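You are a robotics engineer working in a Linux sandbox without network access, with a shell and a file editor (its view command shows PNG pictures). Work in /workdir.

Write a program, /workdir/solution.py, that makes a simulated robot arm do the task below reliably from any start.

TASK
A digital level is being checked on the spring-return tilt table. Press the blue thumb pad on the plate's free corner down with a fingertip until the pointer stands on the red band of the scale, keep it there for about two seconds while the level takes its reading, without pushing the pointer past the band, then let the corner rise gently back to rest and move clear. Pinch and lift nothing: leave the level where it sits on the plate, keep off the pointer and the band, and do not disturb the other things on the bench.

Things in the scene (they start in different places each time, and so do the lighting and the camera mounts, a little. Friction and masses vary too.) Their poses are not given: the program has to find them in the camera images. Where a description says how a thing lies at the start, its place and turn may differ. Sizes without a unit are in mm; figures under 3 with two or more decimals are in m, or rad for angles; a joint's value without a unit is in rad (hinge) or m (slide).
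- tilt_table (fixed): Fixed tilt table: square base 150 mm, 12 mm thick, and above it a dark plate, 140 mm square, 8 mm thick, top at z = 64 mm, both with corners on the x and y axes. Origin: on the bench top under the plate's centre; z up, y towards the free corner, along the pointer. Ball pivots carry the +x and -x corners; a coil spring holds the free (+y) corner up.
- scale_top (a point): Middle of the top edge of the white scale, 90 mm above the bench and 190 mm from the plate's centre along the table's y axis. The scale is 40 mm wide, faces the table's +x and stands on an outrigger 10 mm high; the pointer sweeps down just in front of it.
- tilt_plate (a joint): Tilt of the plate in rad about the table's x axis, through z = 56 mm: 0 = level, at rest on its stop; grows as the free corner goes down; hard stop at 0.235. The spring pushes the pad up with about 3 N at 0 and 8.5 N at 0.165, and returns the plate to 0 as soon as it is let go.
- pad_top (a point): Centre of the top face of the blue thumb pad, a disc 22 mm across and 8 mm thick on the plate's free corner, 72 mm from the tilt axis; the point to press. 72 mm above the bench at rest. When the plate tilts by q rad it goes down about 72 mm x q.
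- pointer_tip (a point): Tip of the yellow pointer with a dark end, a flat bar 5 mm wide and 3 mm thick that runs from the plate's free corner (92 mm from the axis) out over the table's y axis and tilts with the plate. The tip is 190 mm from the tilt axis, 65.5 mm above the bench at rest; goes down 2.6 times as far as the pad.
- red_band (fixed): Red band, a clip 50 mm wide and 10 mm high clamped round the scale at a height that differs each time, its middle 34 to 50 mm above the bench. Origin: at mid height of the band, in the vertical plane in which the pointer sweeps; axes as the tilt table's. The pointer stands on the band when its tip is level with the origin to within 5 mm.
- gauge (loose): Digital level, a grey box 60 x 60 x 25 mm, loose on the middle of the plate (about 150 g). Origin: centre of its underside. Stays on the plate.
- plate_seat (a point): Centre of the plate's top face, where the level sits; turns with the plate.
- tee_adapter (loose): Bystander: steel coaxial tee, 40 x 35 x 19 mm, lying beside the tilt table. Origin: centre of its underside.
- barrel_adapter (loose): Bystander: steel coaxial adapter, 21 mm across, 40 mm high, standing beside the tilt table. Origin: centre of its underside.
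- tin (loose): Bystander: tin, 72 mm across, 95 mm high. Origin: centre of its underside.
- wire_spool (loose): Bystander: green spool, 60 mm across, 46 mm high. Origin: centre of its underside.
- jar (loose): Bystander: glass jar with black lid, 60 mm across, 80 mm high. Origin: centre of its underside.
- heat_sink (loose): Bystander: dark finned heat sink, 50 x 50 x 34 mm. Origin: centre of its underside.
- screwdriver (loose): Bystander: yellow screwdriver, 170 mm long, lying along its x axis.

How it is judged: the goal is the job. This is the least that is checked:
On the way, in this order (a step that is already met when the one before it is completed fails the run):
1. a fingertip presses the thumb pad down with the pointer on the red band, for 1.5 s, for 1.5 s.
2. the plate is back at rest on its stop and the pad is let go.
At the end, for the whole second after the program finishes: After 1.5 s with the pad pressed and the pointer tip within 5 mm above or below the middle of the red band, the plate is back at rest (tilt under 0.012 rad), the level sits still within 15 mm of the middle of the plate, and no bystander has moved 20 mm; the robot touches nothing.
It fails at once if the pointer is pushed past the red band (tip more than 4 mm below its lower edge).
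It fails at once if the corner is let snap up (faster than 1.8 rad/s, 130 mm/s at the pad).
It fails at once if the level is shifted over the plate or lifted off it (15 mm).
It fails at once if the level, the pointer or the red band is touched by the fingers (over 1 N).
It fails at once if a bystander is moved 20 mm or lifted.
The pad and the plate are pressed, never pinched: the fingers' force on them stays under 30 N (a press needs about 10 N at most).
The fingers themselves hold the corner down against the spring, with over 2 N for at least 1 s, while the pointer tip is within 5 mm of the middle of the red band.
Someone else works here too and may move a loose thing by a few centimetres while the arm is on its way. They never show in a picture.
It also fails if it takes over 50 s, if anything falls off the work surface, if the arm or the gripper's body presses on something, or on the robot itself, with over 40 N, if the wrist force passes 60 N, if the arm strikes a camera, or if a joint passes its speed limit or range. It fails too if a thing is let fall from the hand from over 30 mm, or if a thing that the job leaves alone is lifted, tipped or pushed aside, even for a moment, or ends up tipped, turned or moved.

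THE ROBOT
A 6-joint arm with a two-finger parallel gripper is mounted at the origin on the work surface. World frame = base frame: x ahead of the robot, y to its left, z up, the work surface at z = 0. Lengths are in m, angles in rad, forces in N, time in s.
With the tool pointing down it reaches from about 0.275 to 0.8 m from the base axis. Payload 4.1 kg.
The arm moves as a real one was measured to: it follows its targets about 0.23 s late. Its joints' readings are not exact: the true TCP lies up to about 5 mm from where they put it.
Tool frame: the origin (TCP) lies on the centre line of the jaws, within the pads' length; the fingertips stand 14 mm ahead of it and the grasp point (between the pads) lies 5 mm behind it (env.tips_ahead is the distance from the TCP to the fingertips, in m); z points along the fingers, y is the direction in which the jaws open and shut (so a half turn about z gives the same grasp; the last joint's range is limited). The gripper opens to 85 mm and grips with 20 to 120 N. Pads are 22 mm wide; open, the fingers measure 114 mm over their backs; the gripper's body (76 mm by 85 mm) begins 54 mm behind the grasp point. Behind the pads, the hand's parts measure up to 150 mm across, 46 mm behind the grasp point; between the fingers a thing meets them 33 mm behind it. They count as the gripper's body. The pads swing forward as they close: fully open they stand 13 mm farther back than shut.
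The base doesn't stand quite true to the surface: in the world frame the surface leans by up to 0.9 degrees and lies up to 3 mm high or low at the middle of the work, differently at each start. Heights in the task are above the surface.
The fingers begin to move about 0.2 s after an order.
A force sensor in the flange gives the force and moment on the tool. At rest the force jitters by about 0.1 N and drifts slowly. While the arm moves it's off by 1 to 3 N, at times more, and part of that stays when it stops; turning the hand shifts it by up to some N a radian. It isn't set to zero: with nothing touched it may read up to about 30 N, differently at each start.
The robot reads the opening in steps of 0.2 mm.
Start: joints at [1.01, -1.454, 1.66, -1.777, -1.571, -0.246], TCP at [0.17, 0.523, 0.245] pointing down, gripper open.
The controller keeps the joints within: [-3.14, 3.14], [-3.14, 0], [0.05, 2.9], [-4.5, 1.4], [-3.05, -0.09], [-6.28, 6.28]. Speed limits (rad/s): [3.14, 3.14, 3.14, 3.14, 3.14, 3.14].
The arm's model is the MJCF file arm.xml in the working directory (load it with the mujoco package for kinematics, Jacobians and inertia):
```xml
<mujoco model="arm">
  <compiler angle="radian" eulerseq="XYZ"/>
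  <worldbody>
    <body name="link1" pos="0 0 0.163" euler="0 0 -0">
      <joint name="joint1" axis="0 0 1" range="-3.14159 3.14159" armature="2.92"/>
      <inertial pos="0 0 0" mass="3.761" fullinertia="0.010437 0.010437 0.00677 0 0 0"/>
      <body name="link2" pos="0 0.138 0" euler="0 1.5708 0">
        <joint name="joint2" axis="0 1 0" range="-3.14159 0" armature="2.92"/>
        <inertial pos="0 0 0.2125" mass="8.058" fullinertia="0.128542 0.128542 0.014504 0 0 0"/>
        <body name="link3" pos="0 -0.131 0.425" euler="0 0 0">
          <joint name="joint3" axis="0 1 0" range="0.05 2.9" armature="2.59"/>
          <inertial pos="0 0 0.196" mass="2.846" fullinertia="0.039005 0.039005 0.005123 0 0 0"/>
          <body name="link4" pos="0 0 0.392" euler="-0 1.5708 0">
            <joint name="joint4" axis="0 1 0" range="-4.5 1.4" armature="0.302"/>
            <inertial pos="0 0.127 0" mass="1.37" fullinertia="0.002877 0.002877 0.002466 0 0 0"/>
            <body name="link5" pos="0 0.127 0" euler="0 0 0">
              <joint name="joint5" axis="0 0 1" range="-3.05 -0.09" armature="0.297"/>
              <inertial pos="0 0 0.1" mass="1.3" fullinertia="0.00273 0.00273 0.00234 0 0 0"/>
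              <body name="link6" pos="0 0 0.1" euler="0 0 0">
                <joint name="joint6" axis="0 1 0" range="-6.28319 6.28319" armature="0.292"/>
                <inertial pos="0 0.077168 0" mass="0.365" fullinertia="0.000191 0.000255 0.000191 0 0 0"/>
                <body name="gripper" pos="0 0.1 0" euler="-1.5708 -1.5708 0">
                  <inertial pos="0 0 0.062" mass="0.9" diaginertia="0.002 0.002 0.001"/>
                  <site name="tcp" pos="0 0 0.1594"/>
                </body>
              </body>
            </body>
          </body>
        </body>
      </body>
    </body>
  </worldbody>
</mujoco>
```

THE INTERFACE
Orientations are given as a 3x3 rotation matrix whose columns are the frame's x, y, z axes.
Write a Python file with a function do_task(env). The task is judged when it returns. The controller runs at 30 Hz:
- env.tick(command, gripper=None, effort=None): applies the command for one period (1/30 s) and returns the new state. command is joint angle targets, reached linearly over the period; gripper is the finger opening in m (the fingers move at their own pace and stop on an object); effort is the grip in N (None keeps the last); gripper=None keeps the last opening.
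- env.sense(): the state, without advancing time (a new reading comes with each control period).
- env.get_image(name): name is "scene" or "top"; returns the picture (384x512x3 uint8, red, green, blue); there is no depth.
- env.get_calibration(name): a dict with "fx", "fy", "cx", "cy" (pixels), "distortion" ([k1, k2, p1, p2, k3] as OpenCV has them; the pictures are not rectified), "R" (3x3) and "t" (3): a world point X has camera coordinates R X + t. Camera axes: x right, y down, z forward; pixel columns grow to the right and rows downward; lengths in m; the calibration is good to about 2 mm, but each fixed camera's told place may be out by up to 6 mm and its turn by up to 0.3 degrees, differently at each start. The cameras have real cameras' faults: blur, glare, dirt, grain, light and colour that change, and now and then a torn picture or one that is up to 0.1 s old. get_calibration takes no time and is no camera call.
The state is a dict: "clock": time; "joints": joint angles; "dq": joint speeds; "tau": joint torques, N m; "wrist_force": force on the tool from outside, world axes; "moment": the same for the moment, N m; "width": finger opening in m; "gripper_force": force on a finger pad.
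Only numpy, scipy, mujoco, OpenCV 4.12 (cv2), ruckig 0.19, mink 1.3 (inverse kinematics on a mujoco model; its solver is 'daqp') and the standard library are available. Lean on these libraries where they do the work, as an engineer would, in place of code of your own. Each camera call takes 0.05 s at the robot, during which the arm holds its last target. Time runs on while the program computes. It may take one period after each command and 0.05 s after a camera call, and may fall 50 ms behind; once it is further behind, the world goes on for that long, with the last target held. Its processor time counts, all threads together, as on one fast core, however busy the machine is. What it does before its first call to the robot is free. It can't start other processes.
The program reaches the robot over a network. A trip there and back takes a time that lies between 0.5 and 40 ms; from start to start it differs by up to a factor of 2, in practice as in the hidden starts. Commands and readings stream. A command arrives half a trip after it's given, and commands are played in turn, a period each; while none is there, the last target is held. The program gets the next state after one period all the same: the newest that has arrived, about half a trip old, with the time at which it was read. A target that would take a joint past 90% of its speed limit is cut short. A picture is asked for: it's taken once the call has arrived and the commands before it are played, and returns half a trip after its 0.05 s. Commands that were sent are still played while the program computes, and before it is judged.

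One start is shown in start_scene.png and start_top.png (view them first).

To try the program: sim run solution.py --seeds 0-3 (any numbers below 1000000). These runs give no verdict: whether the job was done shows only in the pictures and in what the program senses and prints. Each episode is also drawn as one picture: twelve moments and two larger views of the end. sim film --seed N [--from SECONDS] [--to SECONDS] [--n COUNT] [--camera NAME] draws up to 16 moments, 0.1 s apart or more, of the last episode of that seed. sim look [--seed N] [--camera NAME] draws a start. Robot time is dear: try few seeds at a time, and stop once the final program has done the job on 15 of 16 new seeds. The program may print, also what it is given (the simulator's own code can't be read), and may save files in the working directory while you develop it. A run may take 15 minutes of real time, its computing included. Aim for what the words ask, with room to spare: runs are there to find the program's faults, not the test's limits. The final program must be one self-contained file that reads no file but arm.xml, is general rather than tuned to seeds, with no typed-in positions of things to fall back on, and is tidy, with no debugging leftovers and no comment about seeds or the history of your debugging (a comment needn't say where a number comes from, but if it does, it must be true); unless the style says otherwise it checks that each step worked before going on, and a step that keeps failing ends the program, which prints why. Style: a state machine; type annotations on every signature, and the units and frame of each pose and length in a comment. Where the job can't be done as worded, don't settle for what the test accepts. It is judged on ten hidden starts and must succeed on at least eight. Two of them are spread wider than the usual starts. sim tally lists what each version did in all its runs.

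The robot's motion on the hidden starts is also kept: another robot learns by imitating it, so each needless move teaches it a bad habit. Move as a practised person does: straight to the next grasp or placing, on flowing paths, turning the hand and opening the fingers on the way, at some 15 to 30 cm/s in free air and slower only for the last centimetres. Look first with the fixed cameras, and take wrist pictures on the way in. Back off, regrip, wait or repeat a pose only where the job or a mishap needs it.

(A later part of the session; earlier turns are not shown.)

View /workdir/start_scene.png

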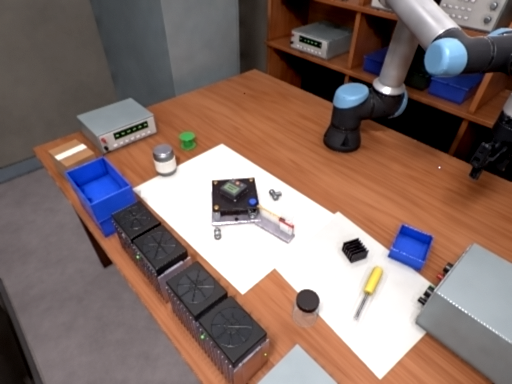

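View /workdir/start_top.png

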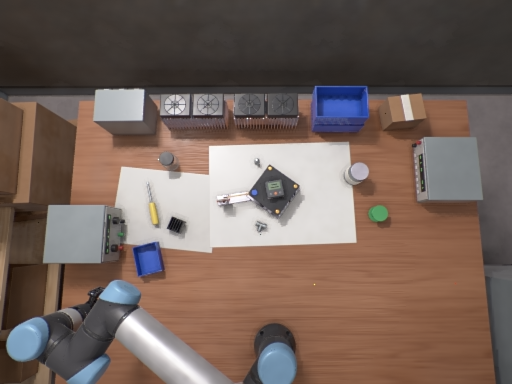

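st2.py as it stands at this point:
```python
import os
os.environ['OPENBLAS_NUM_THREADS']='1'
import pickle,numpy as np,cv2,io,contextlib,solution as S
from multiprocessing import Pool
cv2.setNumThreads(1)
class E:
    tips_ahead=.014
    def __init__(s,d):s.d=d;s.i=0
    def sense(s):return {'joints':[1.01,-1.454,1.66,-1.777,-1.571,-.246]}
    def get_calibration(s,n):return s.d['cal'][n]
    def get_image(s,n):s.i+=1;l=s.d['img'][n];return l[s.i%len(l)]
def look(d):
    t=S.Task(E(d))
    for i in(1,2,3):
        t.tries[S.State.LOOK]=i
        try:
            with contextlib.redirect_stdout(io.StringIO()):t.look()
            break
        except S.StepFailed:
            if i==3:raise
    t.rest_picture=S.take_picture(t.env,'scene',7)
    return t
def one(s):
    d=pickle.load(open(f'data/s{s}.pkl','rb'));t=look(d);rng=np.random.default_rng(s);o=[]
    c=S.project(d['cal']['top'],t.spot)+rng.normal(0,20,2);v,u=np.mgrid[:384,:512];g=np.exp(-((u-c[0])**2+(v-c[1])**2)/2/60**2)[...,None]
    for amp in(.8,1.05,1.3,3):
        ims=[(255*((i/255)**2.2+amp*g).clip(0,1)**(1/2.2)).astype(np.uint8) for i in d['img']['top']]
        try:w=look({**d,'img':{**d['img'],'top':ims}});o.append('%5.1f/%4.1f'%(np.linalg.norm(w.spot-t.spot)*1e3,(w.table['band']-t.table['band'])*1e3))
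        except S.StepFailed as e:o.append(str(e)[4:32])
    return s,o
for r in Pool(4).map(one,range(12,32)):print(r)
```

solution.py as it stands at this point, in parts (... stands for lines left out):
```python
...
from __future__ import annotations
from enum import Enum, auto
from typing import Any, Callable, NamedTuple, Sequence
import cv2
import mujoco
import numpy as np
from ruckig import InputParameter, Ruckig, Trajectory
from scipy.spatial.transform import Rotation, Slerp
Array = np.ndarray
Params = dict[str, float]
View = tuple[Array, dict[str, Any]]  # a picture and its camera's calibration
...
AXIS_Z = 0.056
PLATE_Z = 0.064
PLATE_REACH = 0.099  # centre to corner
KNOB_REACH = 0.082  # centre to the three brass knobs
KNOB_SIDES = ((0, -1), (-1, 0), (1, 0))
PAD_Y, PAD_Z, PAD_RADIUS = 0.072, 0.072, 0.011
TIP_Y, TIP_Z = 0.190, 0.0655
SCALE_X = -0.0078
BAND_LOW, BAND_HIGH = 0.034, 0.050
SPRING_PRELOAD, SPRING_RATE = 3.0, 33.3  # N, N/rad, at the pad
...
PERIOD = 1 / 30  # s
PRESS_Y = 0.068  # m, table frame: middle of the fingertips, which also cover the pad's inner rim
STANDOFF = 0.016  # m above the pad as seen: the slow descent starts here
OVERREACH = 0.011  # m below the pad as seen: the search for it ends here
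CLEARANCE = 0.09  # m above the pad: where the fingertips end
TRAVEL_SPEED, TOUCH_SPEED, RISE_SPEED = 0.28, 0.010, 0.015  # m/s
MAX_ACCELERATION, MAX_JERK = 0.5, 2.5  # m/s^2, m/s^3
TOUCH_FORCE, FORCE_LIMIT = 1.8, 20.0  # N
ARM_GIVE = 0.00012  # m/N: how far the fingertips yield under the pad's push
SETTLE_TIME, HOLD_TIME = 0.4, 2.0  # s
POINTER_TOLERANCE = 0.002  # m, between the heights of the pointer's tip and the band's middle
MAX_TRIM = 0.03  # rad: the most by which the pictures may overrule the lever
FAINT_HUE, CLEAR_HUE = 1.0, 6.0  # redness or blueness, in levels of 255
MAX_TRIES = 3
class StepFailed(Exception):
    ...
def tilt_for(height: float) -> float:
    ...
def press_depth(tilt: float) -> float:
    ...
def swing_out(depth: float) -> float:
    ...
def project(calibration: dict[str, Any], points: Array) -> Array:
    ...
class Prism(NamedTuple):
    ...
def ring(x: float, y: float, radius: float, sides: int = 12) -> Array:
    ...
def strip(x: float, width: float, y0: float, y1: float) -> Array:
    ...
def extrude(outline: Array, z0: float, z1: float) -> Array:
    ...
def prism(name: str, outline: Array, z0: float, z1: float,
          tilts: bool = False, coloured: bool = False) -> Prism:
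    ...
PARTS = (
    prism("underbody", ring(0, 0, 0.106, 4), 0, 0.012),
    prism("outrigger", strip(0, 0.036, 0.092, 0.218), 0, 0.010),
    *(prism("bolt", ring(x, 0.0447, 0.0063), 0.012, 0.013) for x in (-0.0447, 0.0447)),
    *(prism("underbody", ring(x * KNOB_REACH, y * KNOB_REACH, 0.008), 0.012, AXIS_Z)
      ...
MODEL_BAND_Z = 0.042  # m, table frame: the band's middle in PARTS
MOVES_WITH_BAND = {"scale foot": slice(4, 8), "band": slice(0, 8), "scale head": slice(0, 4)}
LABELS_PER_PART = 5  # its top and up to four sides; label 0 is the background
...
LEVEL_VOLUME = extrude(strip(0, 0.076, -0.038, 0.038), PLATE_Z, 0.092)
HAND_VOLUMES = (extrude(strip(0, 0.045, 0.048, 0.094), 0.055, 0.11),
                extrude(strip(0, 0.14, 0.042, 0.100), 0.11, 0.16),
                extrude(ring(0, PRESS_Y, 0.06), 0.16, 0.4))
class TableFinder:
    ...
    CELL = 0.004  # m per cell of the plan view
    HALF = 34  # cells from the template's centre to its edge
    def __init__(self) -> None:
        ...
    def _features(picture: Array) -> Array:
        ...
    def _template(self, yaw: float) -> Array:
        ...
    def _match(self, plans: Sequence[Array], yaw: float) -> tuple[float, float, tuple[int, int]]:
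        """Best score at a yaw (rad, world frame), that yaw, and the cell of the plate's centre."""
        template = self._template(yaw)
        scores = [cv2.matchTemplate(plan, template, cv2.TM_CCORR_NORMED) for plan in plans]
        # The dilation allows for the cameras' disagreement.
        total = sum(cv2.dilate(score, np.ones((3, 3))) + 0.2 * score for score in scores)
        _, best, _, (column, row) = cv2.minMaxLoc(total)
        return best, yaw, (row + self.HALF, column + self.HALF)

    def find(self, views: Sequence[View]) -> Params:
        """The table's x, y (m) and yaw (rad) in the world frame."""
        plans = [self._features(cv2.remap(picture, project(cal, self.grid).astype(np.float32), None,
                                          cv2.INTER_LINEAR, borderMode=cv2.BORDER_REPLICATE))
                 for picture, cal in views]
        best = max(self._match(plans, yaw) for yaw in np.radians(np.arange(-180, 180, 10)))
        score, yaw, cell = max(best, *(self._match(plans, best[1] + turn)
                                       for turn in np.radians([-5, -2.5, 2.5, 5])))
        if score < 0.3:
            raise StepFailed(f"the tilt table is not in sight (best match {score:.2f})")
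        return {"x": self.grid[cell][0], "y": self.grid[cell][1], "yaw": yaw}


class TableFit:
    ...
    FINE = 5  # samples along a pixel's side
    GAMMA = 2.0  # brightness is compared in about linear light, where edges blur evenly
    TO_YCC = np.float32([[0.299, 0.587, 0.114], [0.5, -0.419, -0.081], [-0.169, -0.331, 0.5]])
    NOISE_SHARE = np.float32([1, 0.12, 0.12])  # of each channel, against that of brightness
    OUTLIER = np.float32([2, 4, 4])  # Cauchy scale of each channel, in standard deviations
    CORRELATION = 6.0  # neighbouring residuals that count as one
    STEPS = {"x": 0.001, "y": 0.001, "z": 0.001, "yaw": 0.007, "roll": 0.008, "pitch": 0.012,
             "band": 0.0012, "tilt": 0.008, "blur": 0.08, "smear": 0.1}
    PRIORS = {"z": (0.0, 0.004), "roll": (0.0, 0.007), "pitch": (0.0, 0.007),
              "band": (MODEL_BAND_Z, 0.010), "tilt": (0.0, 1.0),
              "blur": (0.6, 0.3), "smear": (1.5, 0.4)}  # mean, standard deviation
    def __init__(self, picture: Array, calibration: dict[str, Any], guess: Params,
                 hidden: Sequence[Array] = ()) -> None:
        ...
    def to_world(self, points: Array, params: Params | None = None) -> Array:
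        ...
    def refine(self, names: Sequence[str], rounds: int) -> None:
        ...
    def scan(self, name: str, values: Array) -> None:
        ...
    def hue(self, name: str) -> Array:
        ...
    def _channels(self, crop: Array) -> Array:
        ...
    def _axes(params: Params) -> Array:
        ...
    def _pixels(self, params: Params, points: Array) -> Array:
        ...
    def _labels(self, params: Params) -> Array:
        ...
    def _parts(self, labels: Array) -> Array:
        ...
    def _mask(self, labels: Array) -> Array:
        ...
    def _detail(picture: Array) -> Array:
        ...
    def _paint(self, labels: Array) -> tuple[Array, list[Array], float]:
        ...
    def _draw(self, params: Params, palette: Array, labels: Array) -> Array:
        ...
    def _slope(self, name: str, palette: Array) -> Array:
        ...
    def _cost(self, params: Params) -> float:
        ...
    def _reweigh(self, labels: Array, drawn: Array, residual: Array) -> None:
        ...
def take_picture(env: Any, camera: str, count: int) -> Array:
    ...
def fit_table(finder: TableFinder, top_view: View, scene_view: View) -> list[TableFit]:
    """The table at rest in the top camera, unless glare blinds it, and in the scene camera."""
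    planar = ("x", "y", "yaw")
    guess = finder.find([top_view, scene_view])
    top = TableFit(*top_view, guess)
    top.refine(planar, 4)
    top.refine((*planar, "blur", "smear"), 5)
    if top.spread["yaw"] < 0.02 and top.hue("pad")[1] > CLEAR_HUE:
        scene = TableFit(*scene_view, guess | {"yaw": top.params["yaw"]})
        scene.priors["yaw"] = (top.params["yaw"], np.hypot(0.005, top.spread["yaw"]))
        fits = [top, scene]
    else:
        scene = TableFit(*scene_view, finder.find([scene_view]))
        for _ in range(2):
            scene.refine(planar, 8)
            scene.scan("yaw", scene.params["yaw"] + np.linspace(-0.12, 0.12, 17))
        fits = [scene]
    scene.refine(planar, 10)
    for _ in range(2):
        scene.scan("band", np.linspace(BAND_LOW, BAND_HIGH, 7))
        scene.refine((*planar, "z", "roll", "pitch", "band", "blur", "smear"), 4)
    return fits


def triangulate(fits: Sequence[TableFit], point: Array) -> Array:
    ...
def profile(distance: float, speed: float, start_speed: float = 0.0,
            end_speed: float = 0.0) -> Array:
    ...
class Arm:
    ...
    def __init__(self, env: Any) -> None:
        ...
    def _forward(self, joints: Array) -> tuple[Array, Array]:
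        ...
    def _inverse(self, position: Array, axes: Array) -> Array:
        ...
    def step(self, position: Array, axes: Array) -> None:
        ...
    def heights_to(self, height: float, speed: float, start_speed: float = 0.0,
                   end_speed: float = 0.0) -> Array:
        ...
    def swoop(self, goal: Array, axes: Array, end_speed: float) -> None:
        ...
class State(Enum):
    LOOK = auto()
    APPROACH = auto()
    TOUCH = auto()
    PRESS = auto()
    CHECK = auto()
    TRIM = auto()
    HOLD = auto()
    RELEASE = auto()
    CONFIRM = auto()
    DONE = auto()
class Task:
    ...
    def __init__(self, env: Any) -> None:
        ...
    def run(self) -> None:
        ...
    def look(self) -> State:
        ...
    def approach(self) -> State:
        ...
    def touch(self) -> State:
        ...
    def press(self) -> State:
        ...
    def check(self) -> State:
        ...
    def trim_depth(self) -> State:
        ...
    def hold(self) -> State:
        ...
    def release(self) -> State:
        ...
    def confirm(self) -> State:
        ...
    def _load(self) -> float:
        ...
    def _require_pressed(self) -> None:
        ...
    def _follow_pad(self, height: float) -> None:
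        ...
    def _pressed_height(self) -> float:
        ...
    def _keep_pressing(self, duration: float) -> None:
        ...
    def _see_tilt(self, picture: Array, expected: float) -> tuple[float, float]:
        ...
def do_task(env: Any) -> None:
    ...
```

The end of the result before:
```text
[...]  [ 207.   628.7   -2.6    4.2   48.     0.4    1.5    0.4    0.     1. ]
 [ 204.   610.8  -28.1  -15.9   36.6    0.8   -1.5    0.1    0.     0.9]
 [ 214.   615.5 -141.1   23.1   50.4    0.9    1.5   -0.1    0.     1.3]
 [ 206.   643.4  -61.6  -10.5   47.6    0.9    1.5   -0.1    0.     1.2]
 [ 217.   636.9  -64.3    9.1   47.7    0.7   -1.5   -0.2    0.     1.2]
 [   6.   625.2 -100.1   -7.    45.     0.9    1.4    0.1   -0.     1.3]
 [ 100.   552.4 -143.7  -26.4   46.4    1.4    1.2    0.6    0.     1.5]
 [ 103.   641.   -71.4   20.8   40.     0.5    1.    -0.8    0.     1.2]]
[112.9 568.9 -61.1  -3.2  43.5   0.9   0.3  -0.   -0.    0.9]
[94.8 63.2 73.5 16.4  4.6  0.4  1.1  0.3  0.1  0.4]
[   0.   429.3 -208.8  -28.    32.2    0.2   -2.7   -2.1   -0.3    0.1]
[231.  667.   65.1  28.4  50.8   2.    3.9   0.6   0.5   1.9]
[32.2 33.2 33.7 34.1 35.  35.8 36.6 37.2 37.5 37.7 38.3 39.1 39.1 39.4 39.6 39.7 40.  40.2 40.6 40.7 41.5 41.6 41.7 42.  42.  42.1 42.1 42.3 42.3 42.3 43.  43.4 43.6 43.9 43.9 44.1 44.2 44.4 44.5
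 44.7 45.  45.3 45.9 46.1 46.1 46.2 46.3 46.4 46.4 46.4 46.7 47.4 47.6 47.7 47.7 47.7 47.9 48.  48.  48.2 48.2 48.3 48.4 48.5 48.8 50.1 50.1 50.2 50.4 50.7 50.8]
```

```bash
cd /workdir; python - <<'E'
t=open('solution.py').read()
a=t.index("        # The dilation allows");b=t.index("        _, best, _, (column")
t=t[:a]+'''        # Dilation allows for the calibration's error; a place that all cameras agree on counts extra.
        scores = [cv2.dilate(score, np.ones((3, 3))) + 0.2 * score for score in scores]
        total = (np.mean(scores, 0) + np.min(scores, 0)) / 2
'''.replace("a place that all cameras agree on counts extra","agreement between cameras counts extra")+t[b:]
t=t.replace("if score < 0.3:","if score < 0.1:")
open('solution.py','w').write(t)
E
python st2.py | grep -e blue -e '[0-9][0-9][0-9]\.' -e tilt -e band; python st.py | sed -n '1,6p;19,24p'; awk 'length>100' solution.py
```

```text
(12, ['  1.5/-0.3', '  1.5/-0.3', 'blue pad or the red band doe', 'blue pad or the red band doe'])
(15, ['  0.2/ 0.1', '  3.1/ 0.2', '  3.1/ 0.2', 'blue pad or the red band doe'])
(16, [' 11.1/-0.0', ' 11.1/-0.0', 'blue pad or the red band doe', 'blue pad or the red band doe'])
(17, ['  2.0/ 2.5', '543.2/ 2.6', '545.1/ 0.3', '544.2/ 0.4'])
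(18, ['  2.8/ 0.4', '  2.8/ 0.4', 'blue pad or the red band doe', '  2.8/ 0.5'])
(19, ['  0.4/-0.1', '  4.7/-0.4', '  4.7/-0.4', 'blue pad or the red band doe'])
(20, ['  2.3/-1.1', '  2.3/-1.1', 'blue pad or the red band doe', '  2.3/-1.1'])
(21, ['  1.4/-0.1', '  9.2/ 0.1', '  9.2/ 0.1', 'blue pad or the red band doe'])
(24, ['  0.4/ 0.3', 'blue pad or the red band doe', 'blue pad or the red band doe', 'blue pad or the red band doe'])
(25, ['blue pad or the red band doe', 'blue pad or the red band doe', '354.3/-20.3', '  1.4/-0.6'])
(27, ['  0.1/-0.6', '  4.4/ 0.6', 'blue pad or the red band doe', '  4.4/ 0.6'])
(28, ['  0.3/-0.3', '  2.1/ 0.1', '  2.1/ 0.1', '424.1/-7.8'])
(29, ['  0.1/ 0.1', '  3.4/ 0.2', '  3.4/ 0.2', 'blue pad or the red band doe'])
(31, ['  7.7/ 0.1', '  7.7/ 0.1', '605.8/ 0.1', '  7.7/ 0.1'])
203 FAIL the blue pad or the red band does not show in the scene camera
seed x y yaw band sd dfilm dmore rest dspot
[[ 101.   498.9 -148.3    5.3   45.9    0.9    4.     0.1    0.     1. ]
 [ 219.   659.3   19.8   28.    38.1    0.5   -2.5   -1.9    0.     0.6]
 [  10.   630.4 -194.   -20.2   46.4    1.6    2.4    0.1    0.     1.8]
 [   0.   454.8  -20.8  -28.    43.9    1.4    2.1    0.3    0.2    0.3]
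[112.9 568.9 -61.2  -3.2  43.5   0.9   0.2  -0.    0.    0.9]
[94.8 63.3 73.7 16.4  4.6  0.4  1.1  0.3  0.1  0.4]
[   0.   429.3 -207.6  -28.    32.2    0.2   -2.5   -1.9   -0.3    0.1]
[231.  667.   64.6  28.4  50.8   2.    4.    0.6   0.5   1.9]
[32.2 33.7 33.7 34.1 35.  35.8 36.8 37.2 37.5 37.7 38.1 39.1 39.1 39.4 39.7 39.7 40.  40.1 40.5 40.6 40.7 41.6 41.6 41.7 41.8 42.1 42.1 42.3 42.4 42.6 43.  43.5 43.6 43.7 43.9 44.1 44.2 44.4 44.6
 44.7 44.9 45.3 45.9 46.  46.1 46.1 46.3 46.3 46.4 46.6 46.7 47.4 47.6 47.7 47.8 47.8 47.9 48.  48.  48.2 48.2 48.2 48.4 48.5 48.8 49.9 50.1 50.2 50.6 50.7 50.8]
```

```bash
cd /workdir; python - <<'E'
t=open('solution.py').read()
def rep(a,b):
    global t
    assert a in t,a
    t=t.replace(a,b)
a=t.index("        # Dilation allows");b=t.index("        _, best, _, (column")
t=t[:a]+'''        # The dilation allows for the cameras' disagreement.
        total = sum(cv2.dilate(score, np.ones((3, 3))) + 0.2 * score for score in scores)
'''+t[b:]
rep("if score < 0.1:","if score < 0.3:")
rep("views: Sequence[View]) -> Params:","views: Sequence[View]) -> tuple[Params, float]:")
rep("and yaw (rad) in the world frame.","and yaw (rad) in the world frame, and the views' summed score.")
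rep('"yaw": yaw}\n','"yaw": yaw}, score\n')
rep("guess = finder.find(","guess, score = finder.find(");rep("finder.find([scene_view]))","finder.find([scene_view])[0])")
rep('if top.spread["yaw"]','if score > 0.7 and top.spread["yaw"]')
open('solution.py','w').write(t)
E
python st2.py | grep -e blue -e '[0-9][0-9][0-9]\.' -e tilt -e band -e '/-\?[0-9][0-9]\.'; python st.py | sed -n '1,6p;19,22p'; awk 'length>100' solution.py
sim run solution.py --seeds 300-315 > final.txt; grep -v -e printed final.txt
```

```text
203 FAIL the blue pad or the red band does not show in the scene camera
seed x y yaw band sd dfilm dmore rest dspot
[[ 101.   498.9 -148.3    5.3   45.9    0.9    3.9    0.1    0.     1. ]
 [ 219.   658.1   17.9   28.    38.3    0.5   -2.7   -2.1    0.     0.7]
 [  10.   630.4 -194.   -20.2   46.4    1.6    2.2    0.1    0.     1.8]
 [   0.   454.8  -20.8  -28.    43.9    1.4    2.1    0.3    0.2    0.3]
[112.9 568.9 -61.1  -3.2  43.5   0.9   0.3  -0.   -0.    0.9]
[94.8 63.2 73.5 16.4  4.6  0.4  1.1  0.3  0.1  0.4]
[   0.   429.3 -208.8  -28.    32.2    0.2   -2.7   -2.1   -0.3    0.1]
[231.  667.   65.1  28.4  50.8   2.    3.9   0.6   0.5   1.9]
seed 300: ran (12.6 s, 1.2 s of it while the program computed)
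  peaks (forces smoothed over 0.04 s; joint_speed as a share of its limit): {'wrist_N': 8.28, 'joint_speed': 0.2}
    Pad at [0.5987 0.0243 0.0713] m, band 42.6 mm above the bench
    Pointer -0.5 mm from the band's middle (pictures alone -0.8 mm), force 7.3 N
    Done: the plate is back at rest (tilt seen +0.009 rad)
seed 301: ran (13.38 s, 1.17 s of it while the program computed)
  peaks (forces smoothed over 0.04 s; joint_speed as a share of its limit): {'wrist_N': 10.52, 'joint_speed': 0.34}
    Pad at [ 0.5912 -0.0541  0.0702] m, band 35.8 mm above the bench
    Pointer +0.4 mm from the band's middle (pictures alone +0.5 mm), force 9.6 N
    Done: the plate is back at rest (tilt seen +0.000 rad)
seed 302: ran (12.55 s, 1.19 s of it while the program computed)
  peaks (forces smoothed over 0.04 s; joint_speed as a share of its limit): {'wrist_N': 7.56, 'joint_speed': 0.27}
    Pad at [ 0.5814 -0.0129  0.0718] m, band 45.5 mm above the bench
    Pointer +0.6 mm from the band's middle (pictures alone +0.8 mm), force 7.5 N
    Done: the plate is back at rest (tilt seen -0.001 rad)
seed 303: ran (14.15 s, 1.17 s of it while the program computed)
  peaks (forces smoothed over 0.04 s; joint_speed as a share of its limit): {'wrist_N': 9.2, 'joint_speed': 0.28}
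    Pad at [ 0.4244 -0.1214  0.0734] m, band 40.6 mm above the bench
    Pointer -3.4 mm from the band's middle (pictures alone -4.7 mm), force 8.5 N
    Pointer -0.2 mm from the band's middle (pictures alone -1.9 mm), force 7.5 N
    Done: the plate is back at rest (tilt seen -0.000 rad)
seed 304: ran (12.92 s, 0.97 s of it while the program computed)
  peaks (forces smoothed over 0.04 s; joint_speed as a share of its limit): {'wrist_N': 10.08, 'joint_speed': 0.32}
    Pad at [ 0.4744 -0.0433  0.073 ] m, band 37.0 mm above the bench
    Pointer -0.1 mm from the band's middle (pictures alone -0.1 mm), force 8.9 N
    Done: the plate is back at rest (tilt seen +0.000 rad)
seed 305: ran (12.74 s, 1.17 s of it while the program computed)
  peaks (forces smoothed over 0.04 s; joint_speed as a share of its limit): {'wrist_N': 6.71, 'joint_speed': 0.28}
    Pad at [ 0.5508 -0.0705  0.0712] m, band 49.0 mm above the bench
    Pointer -0.0 mm from the band's middle (pictures alone -0.0 mm), force 6.2 N
    Done: the plate is back at rest (tilt seen -0.000 rad)
seed 306: ran (12.62 s, 1.1 s of it while the program computed)
  peaks (forces smoothed over 0.04 s; joint_speed as a share of its limit): {'wrist_N': 7.53, 'joint_speed': 0.33}
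    Pad at [ 0.5863 -0.1182  0.0725] m, band 49.0 mm above the bench
    Pointer -0.4 mm from the band's middle (pictures alone -0.5 mm), force 6.8 N
    Done: the plate is back at rest (tilt seen -0.000 rad)
seed 307: ran (12.32 s, 1.02 s of it while the program computed)
  peaks (forces smoothed over 0.04 s; joint_speed as a share of its limit): {'wrist_N': 7.79, 'joint_speed': 0.39}
    Pad at [ 0.4705 -0.0127  0.072 ] m, band 45.2 mm above the bench
    Pointer +0.3 mm from the band's middle (pictures alone +0.4 mm), force 7.3 N
    Done: the plate is back at rest (tilt seen -0.002 rad)
seed 308: ran (12.45 s, 1.28 s of it while the program computed)
  peaks (forces smoothed over 0.04 s; joint_speed as a share of its limit): {'wrist_N': 7.25, 'joint_speed': 0.25}
    Pad at [ 0.5954 -0.0024  0.0706] m, band 48.1 mm above the bench
    Pointer +0.1 mm from the band's middle (pictures alone +0.1 mm), force 7.1 N
    Done: the plate is back at rest (tilt seen +0.003 rad)
seed 309: ran (12.52 s, 1.04 s of it while the program computed)
  peaks (forces smoothed over 0.04 s; joint_speed as a share of its limit): {'wrist_N': 8.15, 'joint_speed': 0.3}
    Pad at [0.5212 0.0025 0.0713] m, band 44.4 mm above the bench
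    Pointer +1.1 mm from the band's middle (pictures alone +1.3 mm), force 8.2 N
    Done: the plate is back at rest (tilt seen -0.004 rad)
seed 310: ran (12.55 s, 1.23 s of it while the program computed)
  peaks (forces smoothed over 0.04 s; joint_speed as a share of its limit): {'wrist_N': 8.92, 'joint_speed': 0.32}
    Pad at [0.4861 0.1759 0.0733] m, band 42.2 mm above the bench
    Pointer -2.0 mm from the band's middle (pictures alone -2.4 mm), force 8.2 N
    Done: the plate is back at rest (tilt seen -0.000 rad)
seed 311: ran (11.99 s, 1.25 s of it while the program computed)
  peaks (forces smoothed over 0.04 s; joint_speed as a share of its limit): {'wrist_N': 7.21, 'joint_speed': 0.3}
    Pad at [0.5649 0.1215 0.0725] m, band 49.0 mm above the bench
    Pointer +0.1 mm from the band's middle (pictures alone +0.1 mm), force 7.1 N
    Done: the plate is back at rest (tilt seen -0.000 rad)
seed 312: ran (13.28 s, 1.09 s of it while the program computed)
  peaks (forces smoothed over 0.04 s; joint_speed as a share of its limit): {'wrist_N': 9.23, 'joint_speed': 0.21}
    Pad at [ 0.6219 -0.1235  0.0715] m, band 36.7 mm above the bench
    Pointer +1.0 mm from the band's middle (pictures alone +3.3 mm), force 8.7 N
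    Done: the plate is back at rest (tilt seen +0.002 rad)
seed 313: ran (13.29 s, 1.1 s of it while the program computed)
  peaks (forces smoothed over 0.04 s; joint_speed as a share of its limit): {'wrist_N': 8.57, 'joint_speed': 0.26}
    Pad at [ 0.5038 -0.0336  0.0731] m, band 37.6 mm above the bench
    Pointer +0.7 mm from the band's middle (pictures alone +1.0 mm), force 8.0 N
    Done: the plate is back at rest (tilt seen -0.006 rad)
seed 314: ran (14.12 s, 1.29 s of it while the program computed)
  peaks (forces smoothed over 0.04 s; joint_speed as a share of its limit): {'wrist_N': 9.24, 'joint_speed': 0.26}
    Pad at [0.6464 0.0097 0.0712] m, band 37.1 mm above the bench
    Pointer -3.1 mm from the band's middle (pictures alone -3.6 mm), force 9.2 N
    Pointer +1.1 mm from the band's middle (pictures alone +0.8 mm), force 7.9 N
    Done: the plate is back at rest (tilt seen +0.022 rad)
seed 315: ran (12.92 s, 1.2 s of it while the program computed)
  peaks (forces smoothed over 0.04 s; joint_speed as a share of its limit): {'wrist_N': 9.85, 'joint_speed': 0.31}
    Pad at [ 0.5753 -0.0016  0.0707] m, band 36.6 mm above the bench
    Pointer -0.5 mm from the band's middle (pictures alone -0.6 mm), force 9.0 N
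    Done: the plate is back at rest (tilt seen +0.000 rad)
seed 300 drawn, picture: /workdir/pics/film_108_300.png
seed 301 drawn, picture: /workdir/pics/film_108_301.png
seed 302 drawn, picture: /workdir/pics/film_108_302.png
seed 303 drawn, picture: /workdir/pics/film_108_303.png
seed 304 drawn, picture: /workdir/pics/film_108_304.png
seed 305 drawn, picture: /workdir/pics/film_108_305.png
seed 306 drawn, picture: /workdir/pics/film_108_306.png
seed 307 drawn, picture: /workdir/pics/film_108_307.png
seed 308 drawn, picture: /workdir/pics/film_108_308.png
seed 309 drawn, picture: /workdir/pics/film_108_309.png
seed 310 drawn, picture: /workdir/pics/film_108_310.png
seed 311 drawn, picture: /workdir/pics/film_108_311.png
seed 312 drawn, picture: /workdir/pics/film_108_312.png
seed 313 drawn, picture: /workdir/pics/film_108_313.png
seed 314 drawn, picture: /workdir/pics/film_108_314.png
seed 315 drawn, picture: /workdir/pics/film_108_315.png
16 run
```

```bash
cd /workdir; cat > ver.py <<'E'
import re,subprocess,cv2,numpy as np,pickle,solution as S
txt=open('final.txt').read();cal=pickle.load(open('data/s2.pkl','rb'))['cal']['scene'];T=[]
def film(s,a,b):
    p=subprocess.check_output(f'sim film --seed {s} --from {a} --to {b} --n 2',shell=True,text=True).split()[-1];i=cv2.imread(p);return i[:,:600],i[:,600:]
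for s,t,p in re.findall(r'seed (\d+): ran \(([\d.]+) s.*?Pad at \[(.*?)\]',txt,re.S):
    t=float(t);a,h=film(s,0,t-4.6);_,e=film(s,t-1,t-.05);u,v=(S.project(cal,np.array(p.split(),float))*600/512).astype(int)
    r=np.hstack([cv2.resize(x[v-45:v+65,u-50:u+60],None,fx=3,fy=3,interpolation=2) for x in(a,h,e)]);cv2.putText(r,s,(5,320),0,.8,(255,0,255),2);T.append(r)
    if s=='314':
        c=[cv2.resize(x[v-45:v+65,u-50:u+60],None,fx=6,fy=6,interpolation=2) for x in(a,e,np.clip(128+2*(e.astype(int)-a),0,255).astype(np.uint8))];cv2.imwrite('pics/v314.png',np.hstack(c))
for k in(0,1):cv2.imwrite(f'pics/v{k}.png',np.vstack([np.hstack(T[i:i+2]) for i in range(8*k,8*k+8,2)]))
E
python ver.py; sim tally | tail -8
```

View /workdir/pics/v0.png

View /workdir/pics/v1.png

View /workdir/pics/v314.png

```text
version 1, cap.py: 4 runs, on seeds 0-3; peak wrist force 0 N, highest fall 0 mm, largest shift of a thing to be left alone 0 mm
version 2, cap.py: 29 runs, on seeds 4-31; peak wrist force 0 N, highest fall 0 mm, largest shift of a thing to be left alone 0 mm
version 3, dev.py: 2 runs, on seeds 0-1; peak wrist force 12 N, highest fall 0 mm, largest shift of a thing to be left alone 0 mm
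version 4, dev.py: 12 runs, on seeds 0-11; peak wrist force 9 N, highest fall 0 mm, largest shift of a thing to be left alone 0 mm
version 5, dev.py: 12 runs, on seeds 2-3,5,27,100-107; peak wrist force 10 N, highest fall 0 mm, largest shift of a thing to be left alone 0 mm
version 6, cap.py: 32 runs, on seeds 200-231; peak wrist force 0 N, highest fall 0 mm, largest shift of a thing to be left alone 0 mm
version 7, fl.py: 1 runs, on seeds 203; peak wrist force 0 N, highest fall 0 mm, largest shift of a thing to be left alone 0 mm
version 8, solution.py as it stands: 16 runs, on seeds 300-315; peak wrist force 10 N, highest fall 0 mm, largest shift of a thing to be left alone 0 mm
```

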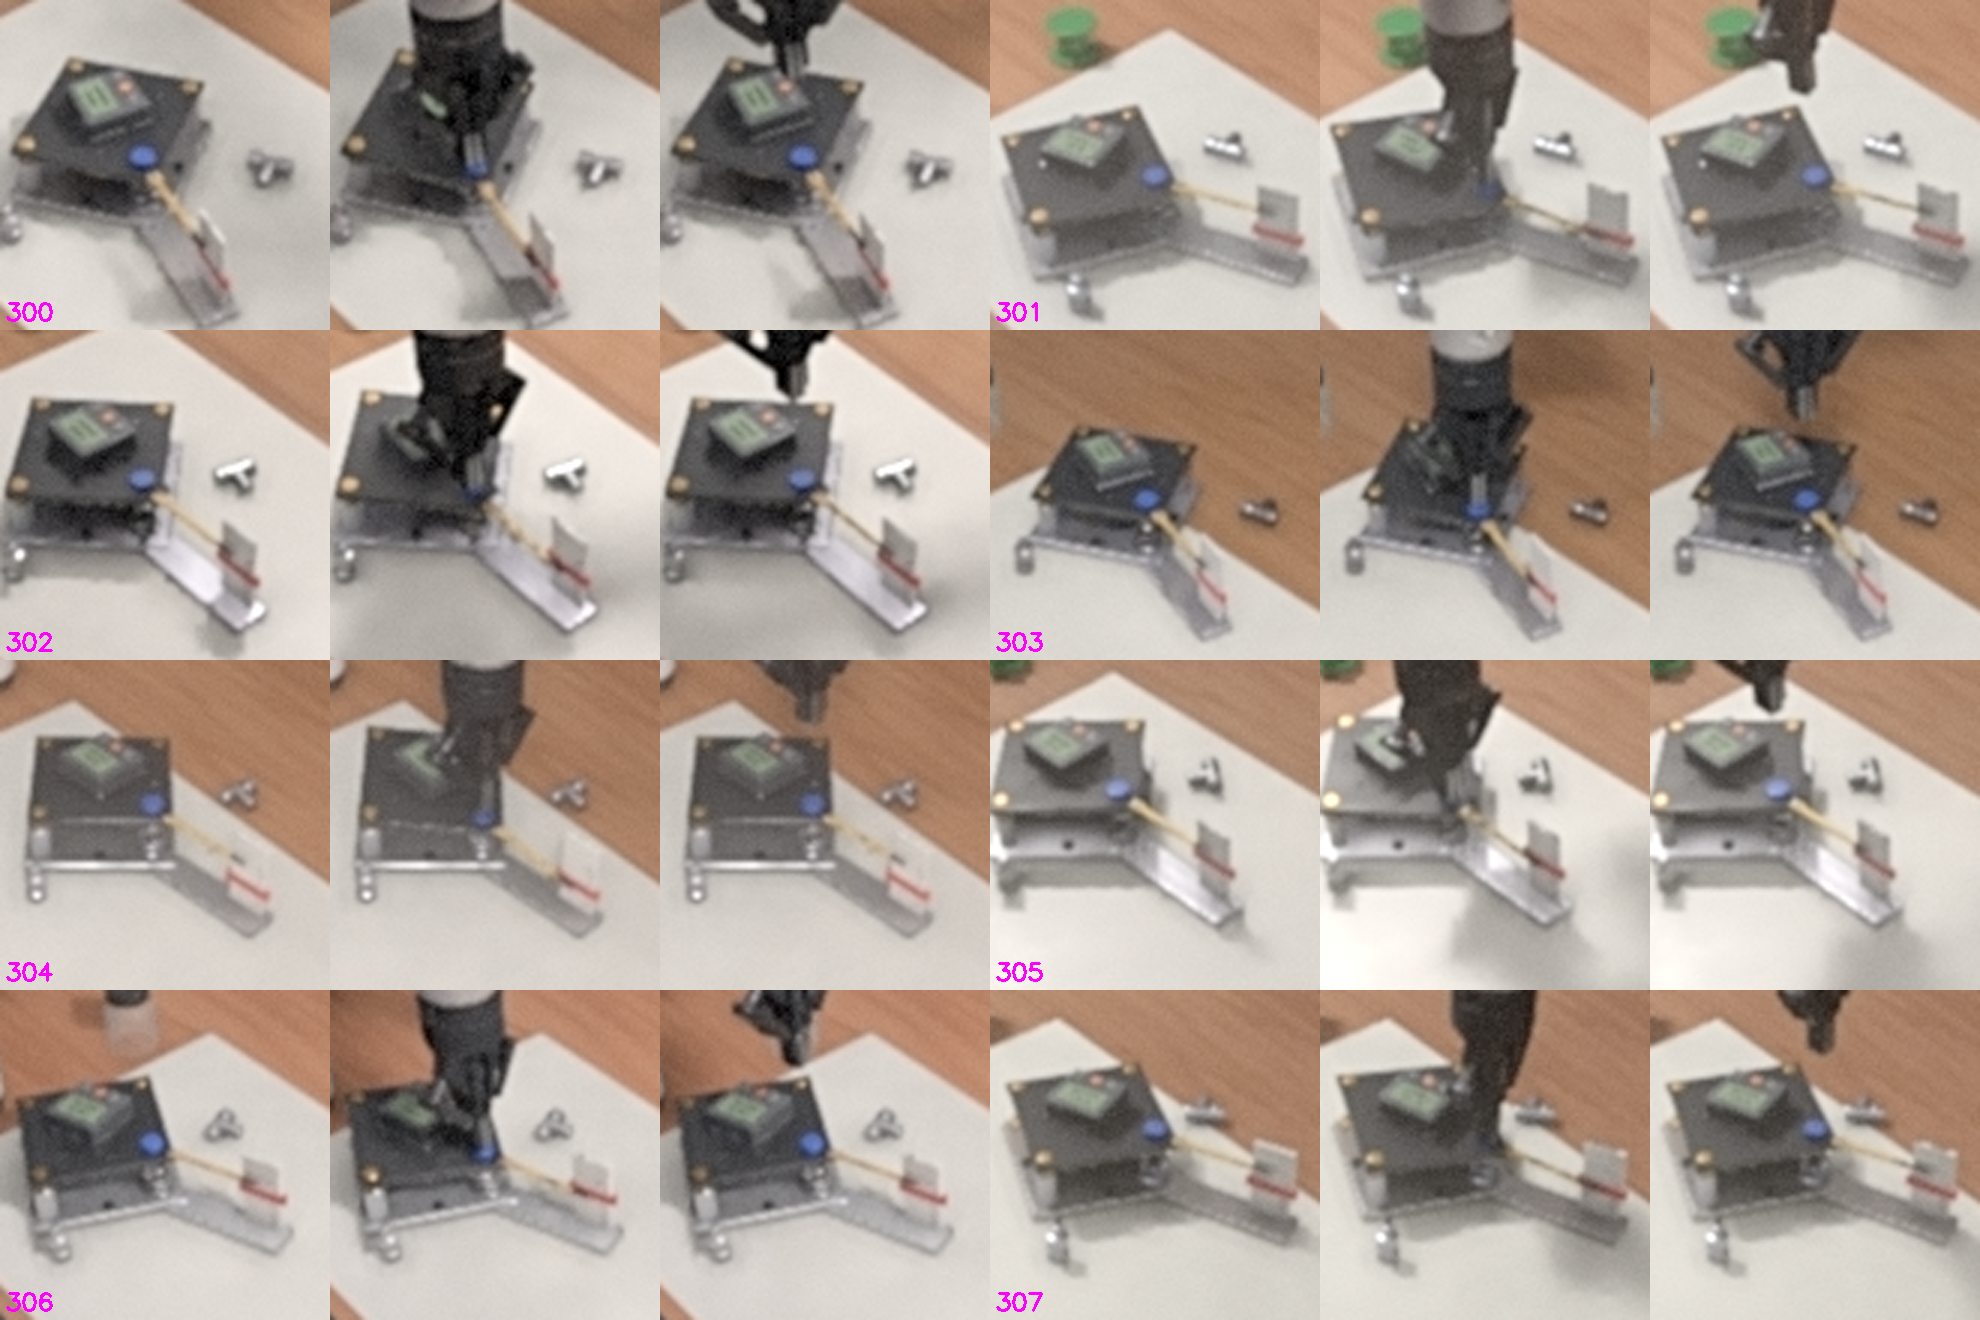

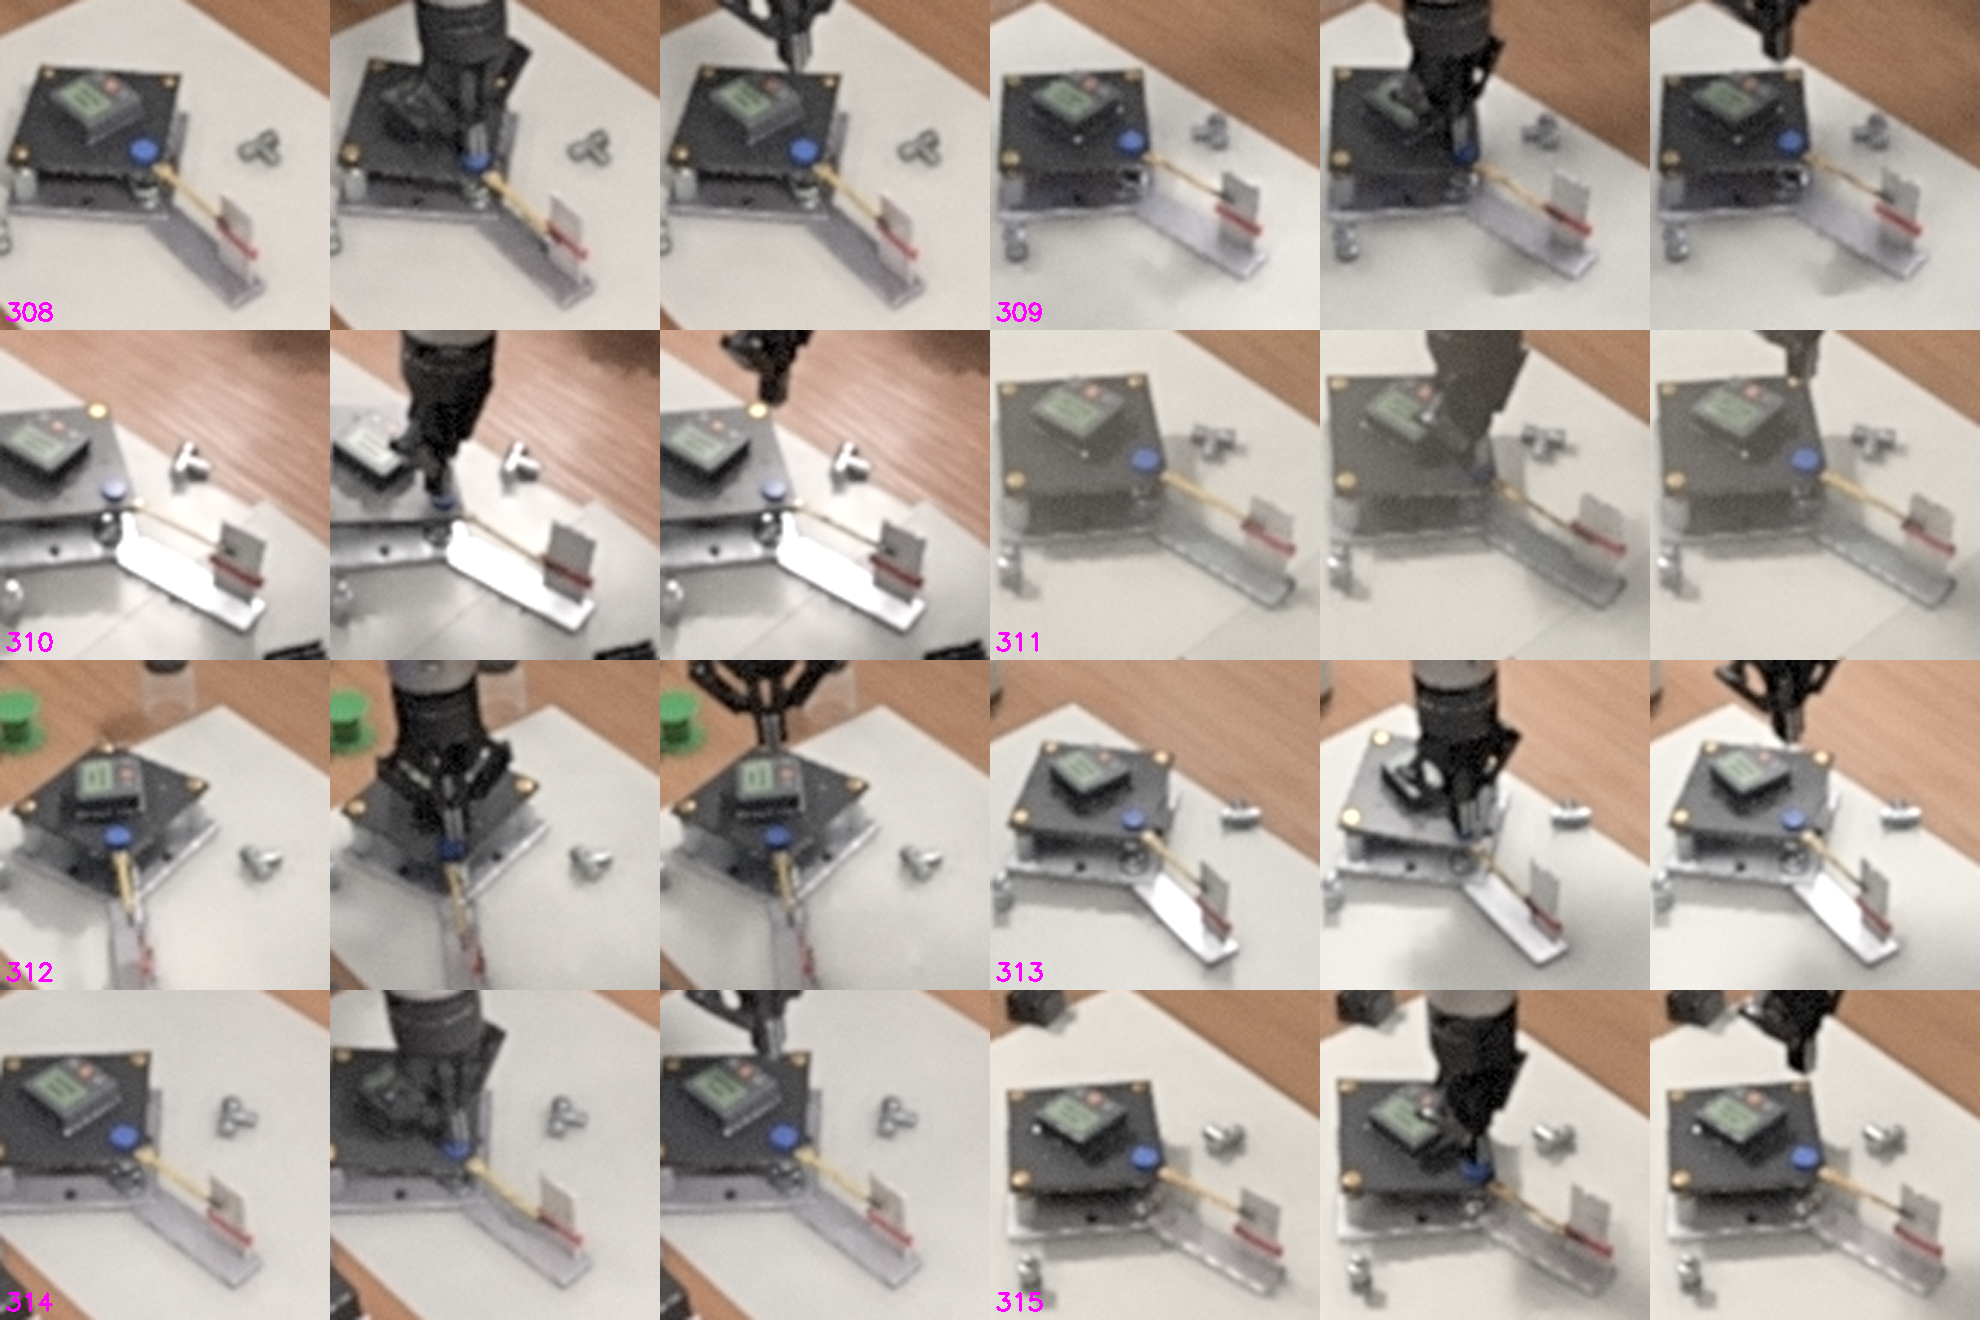

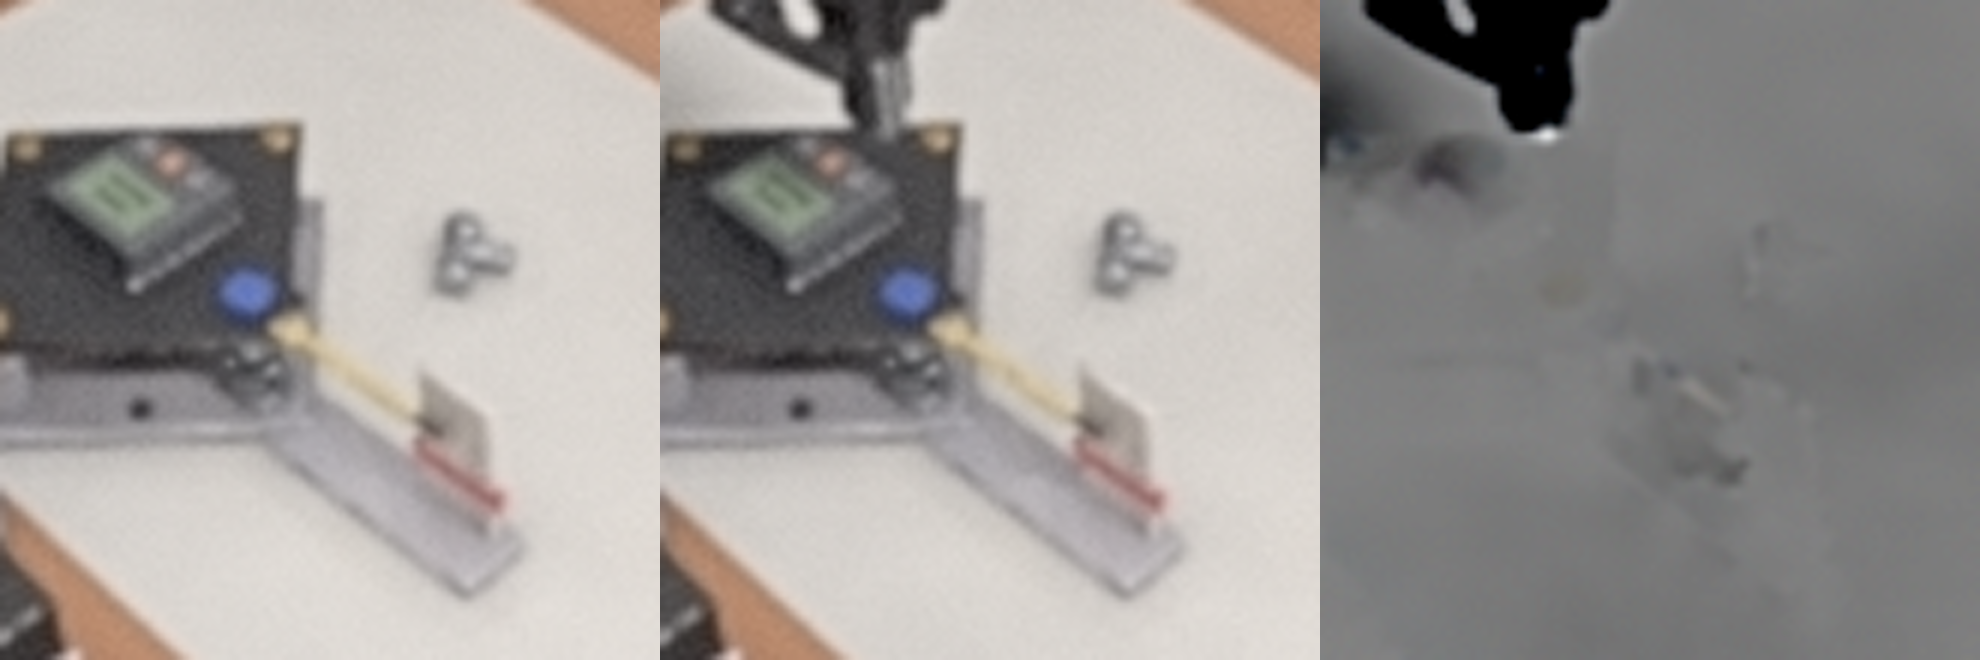

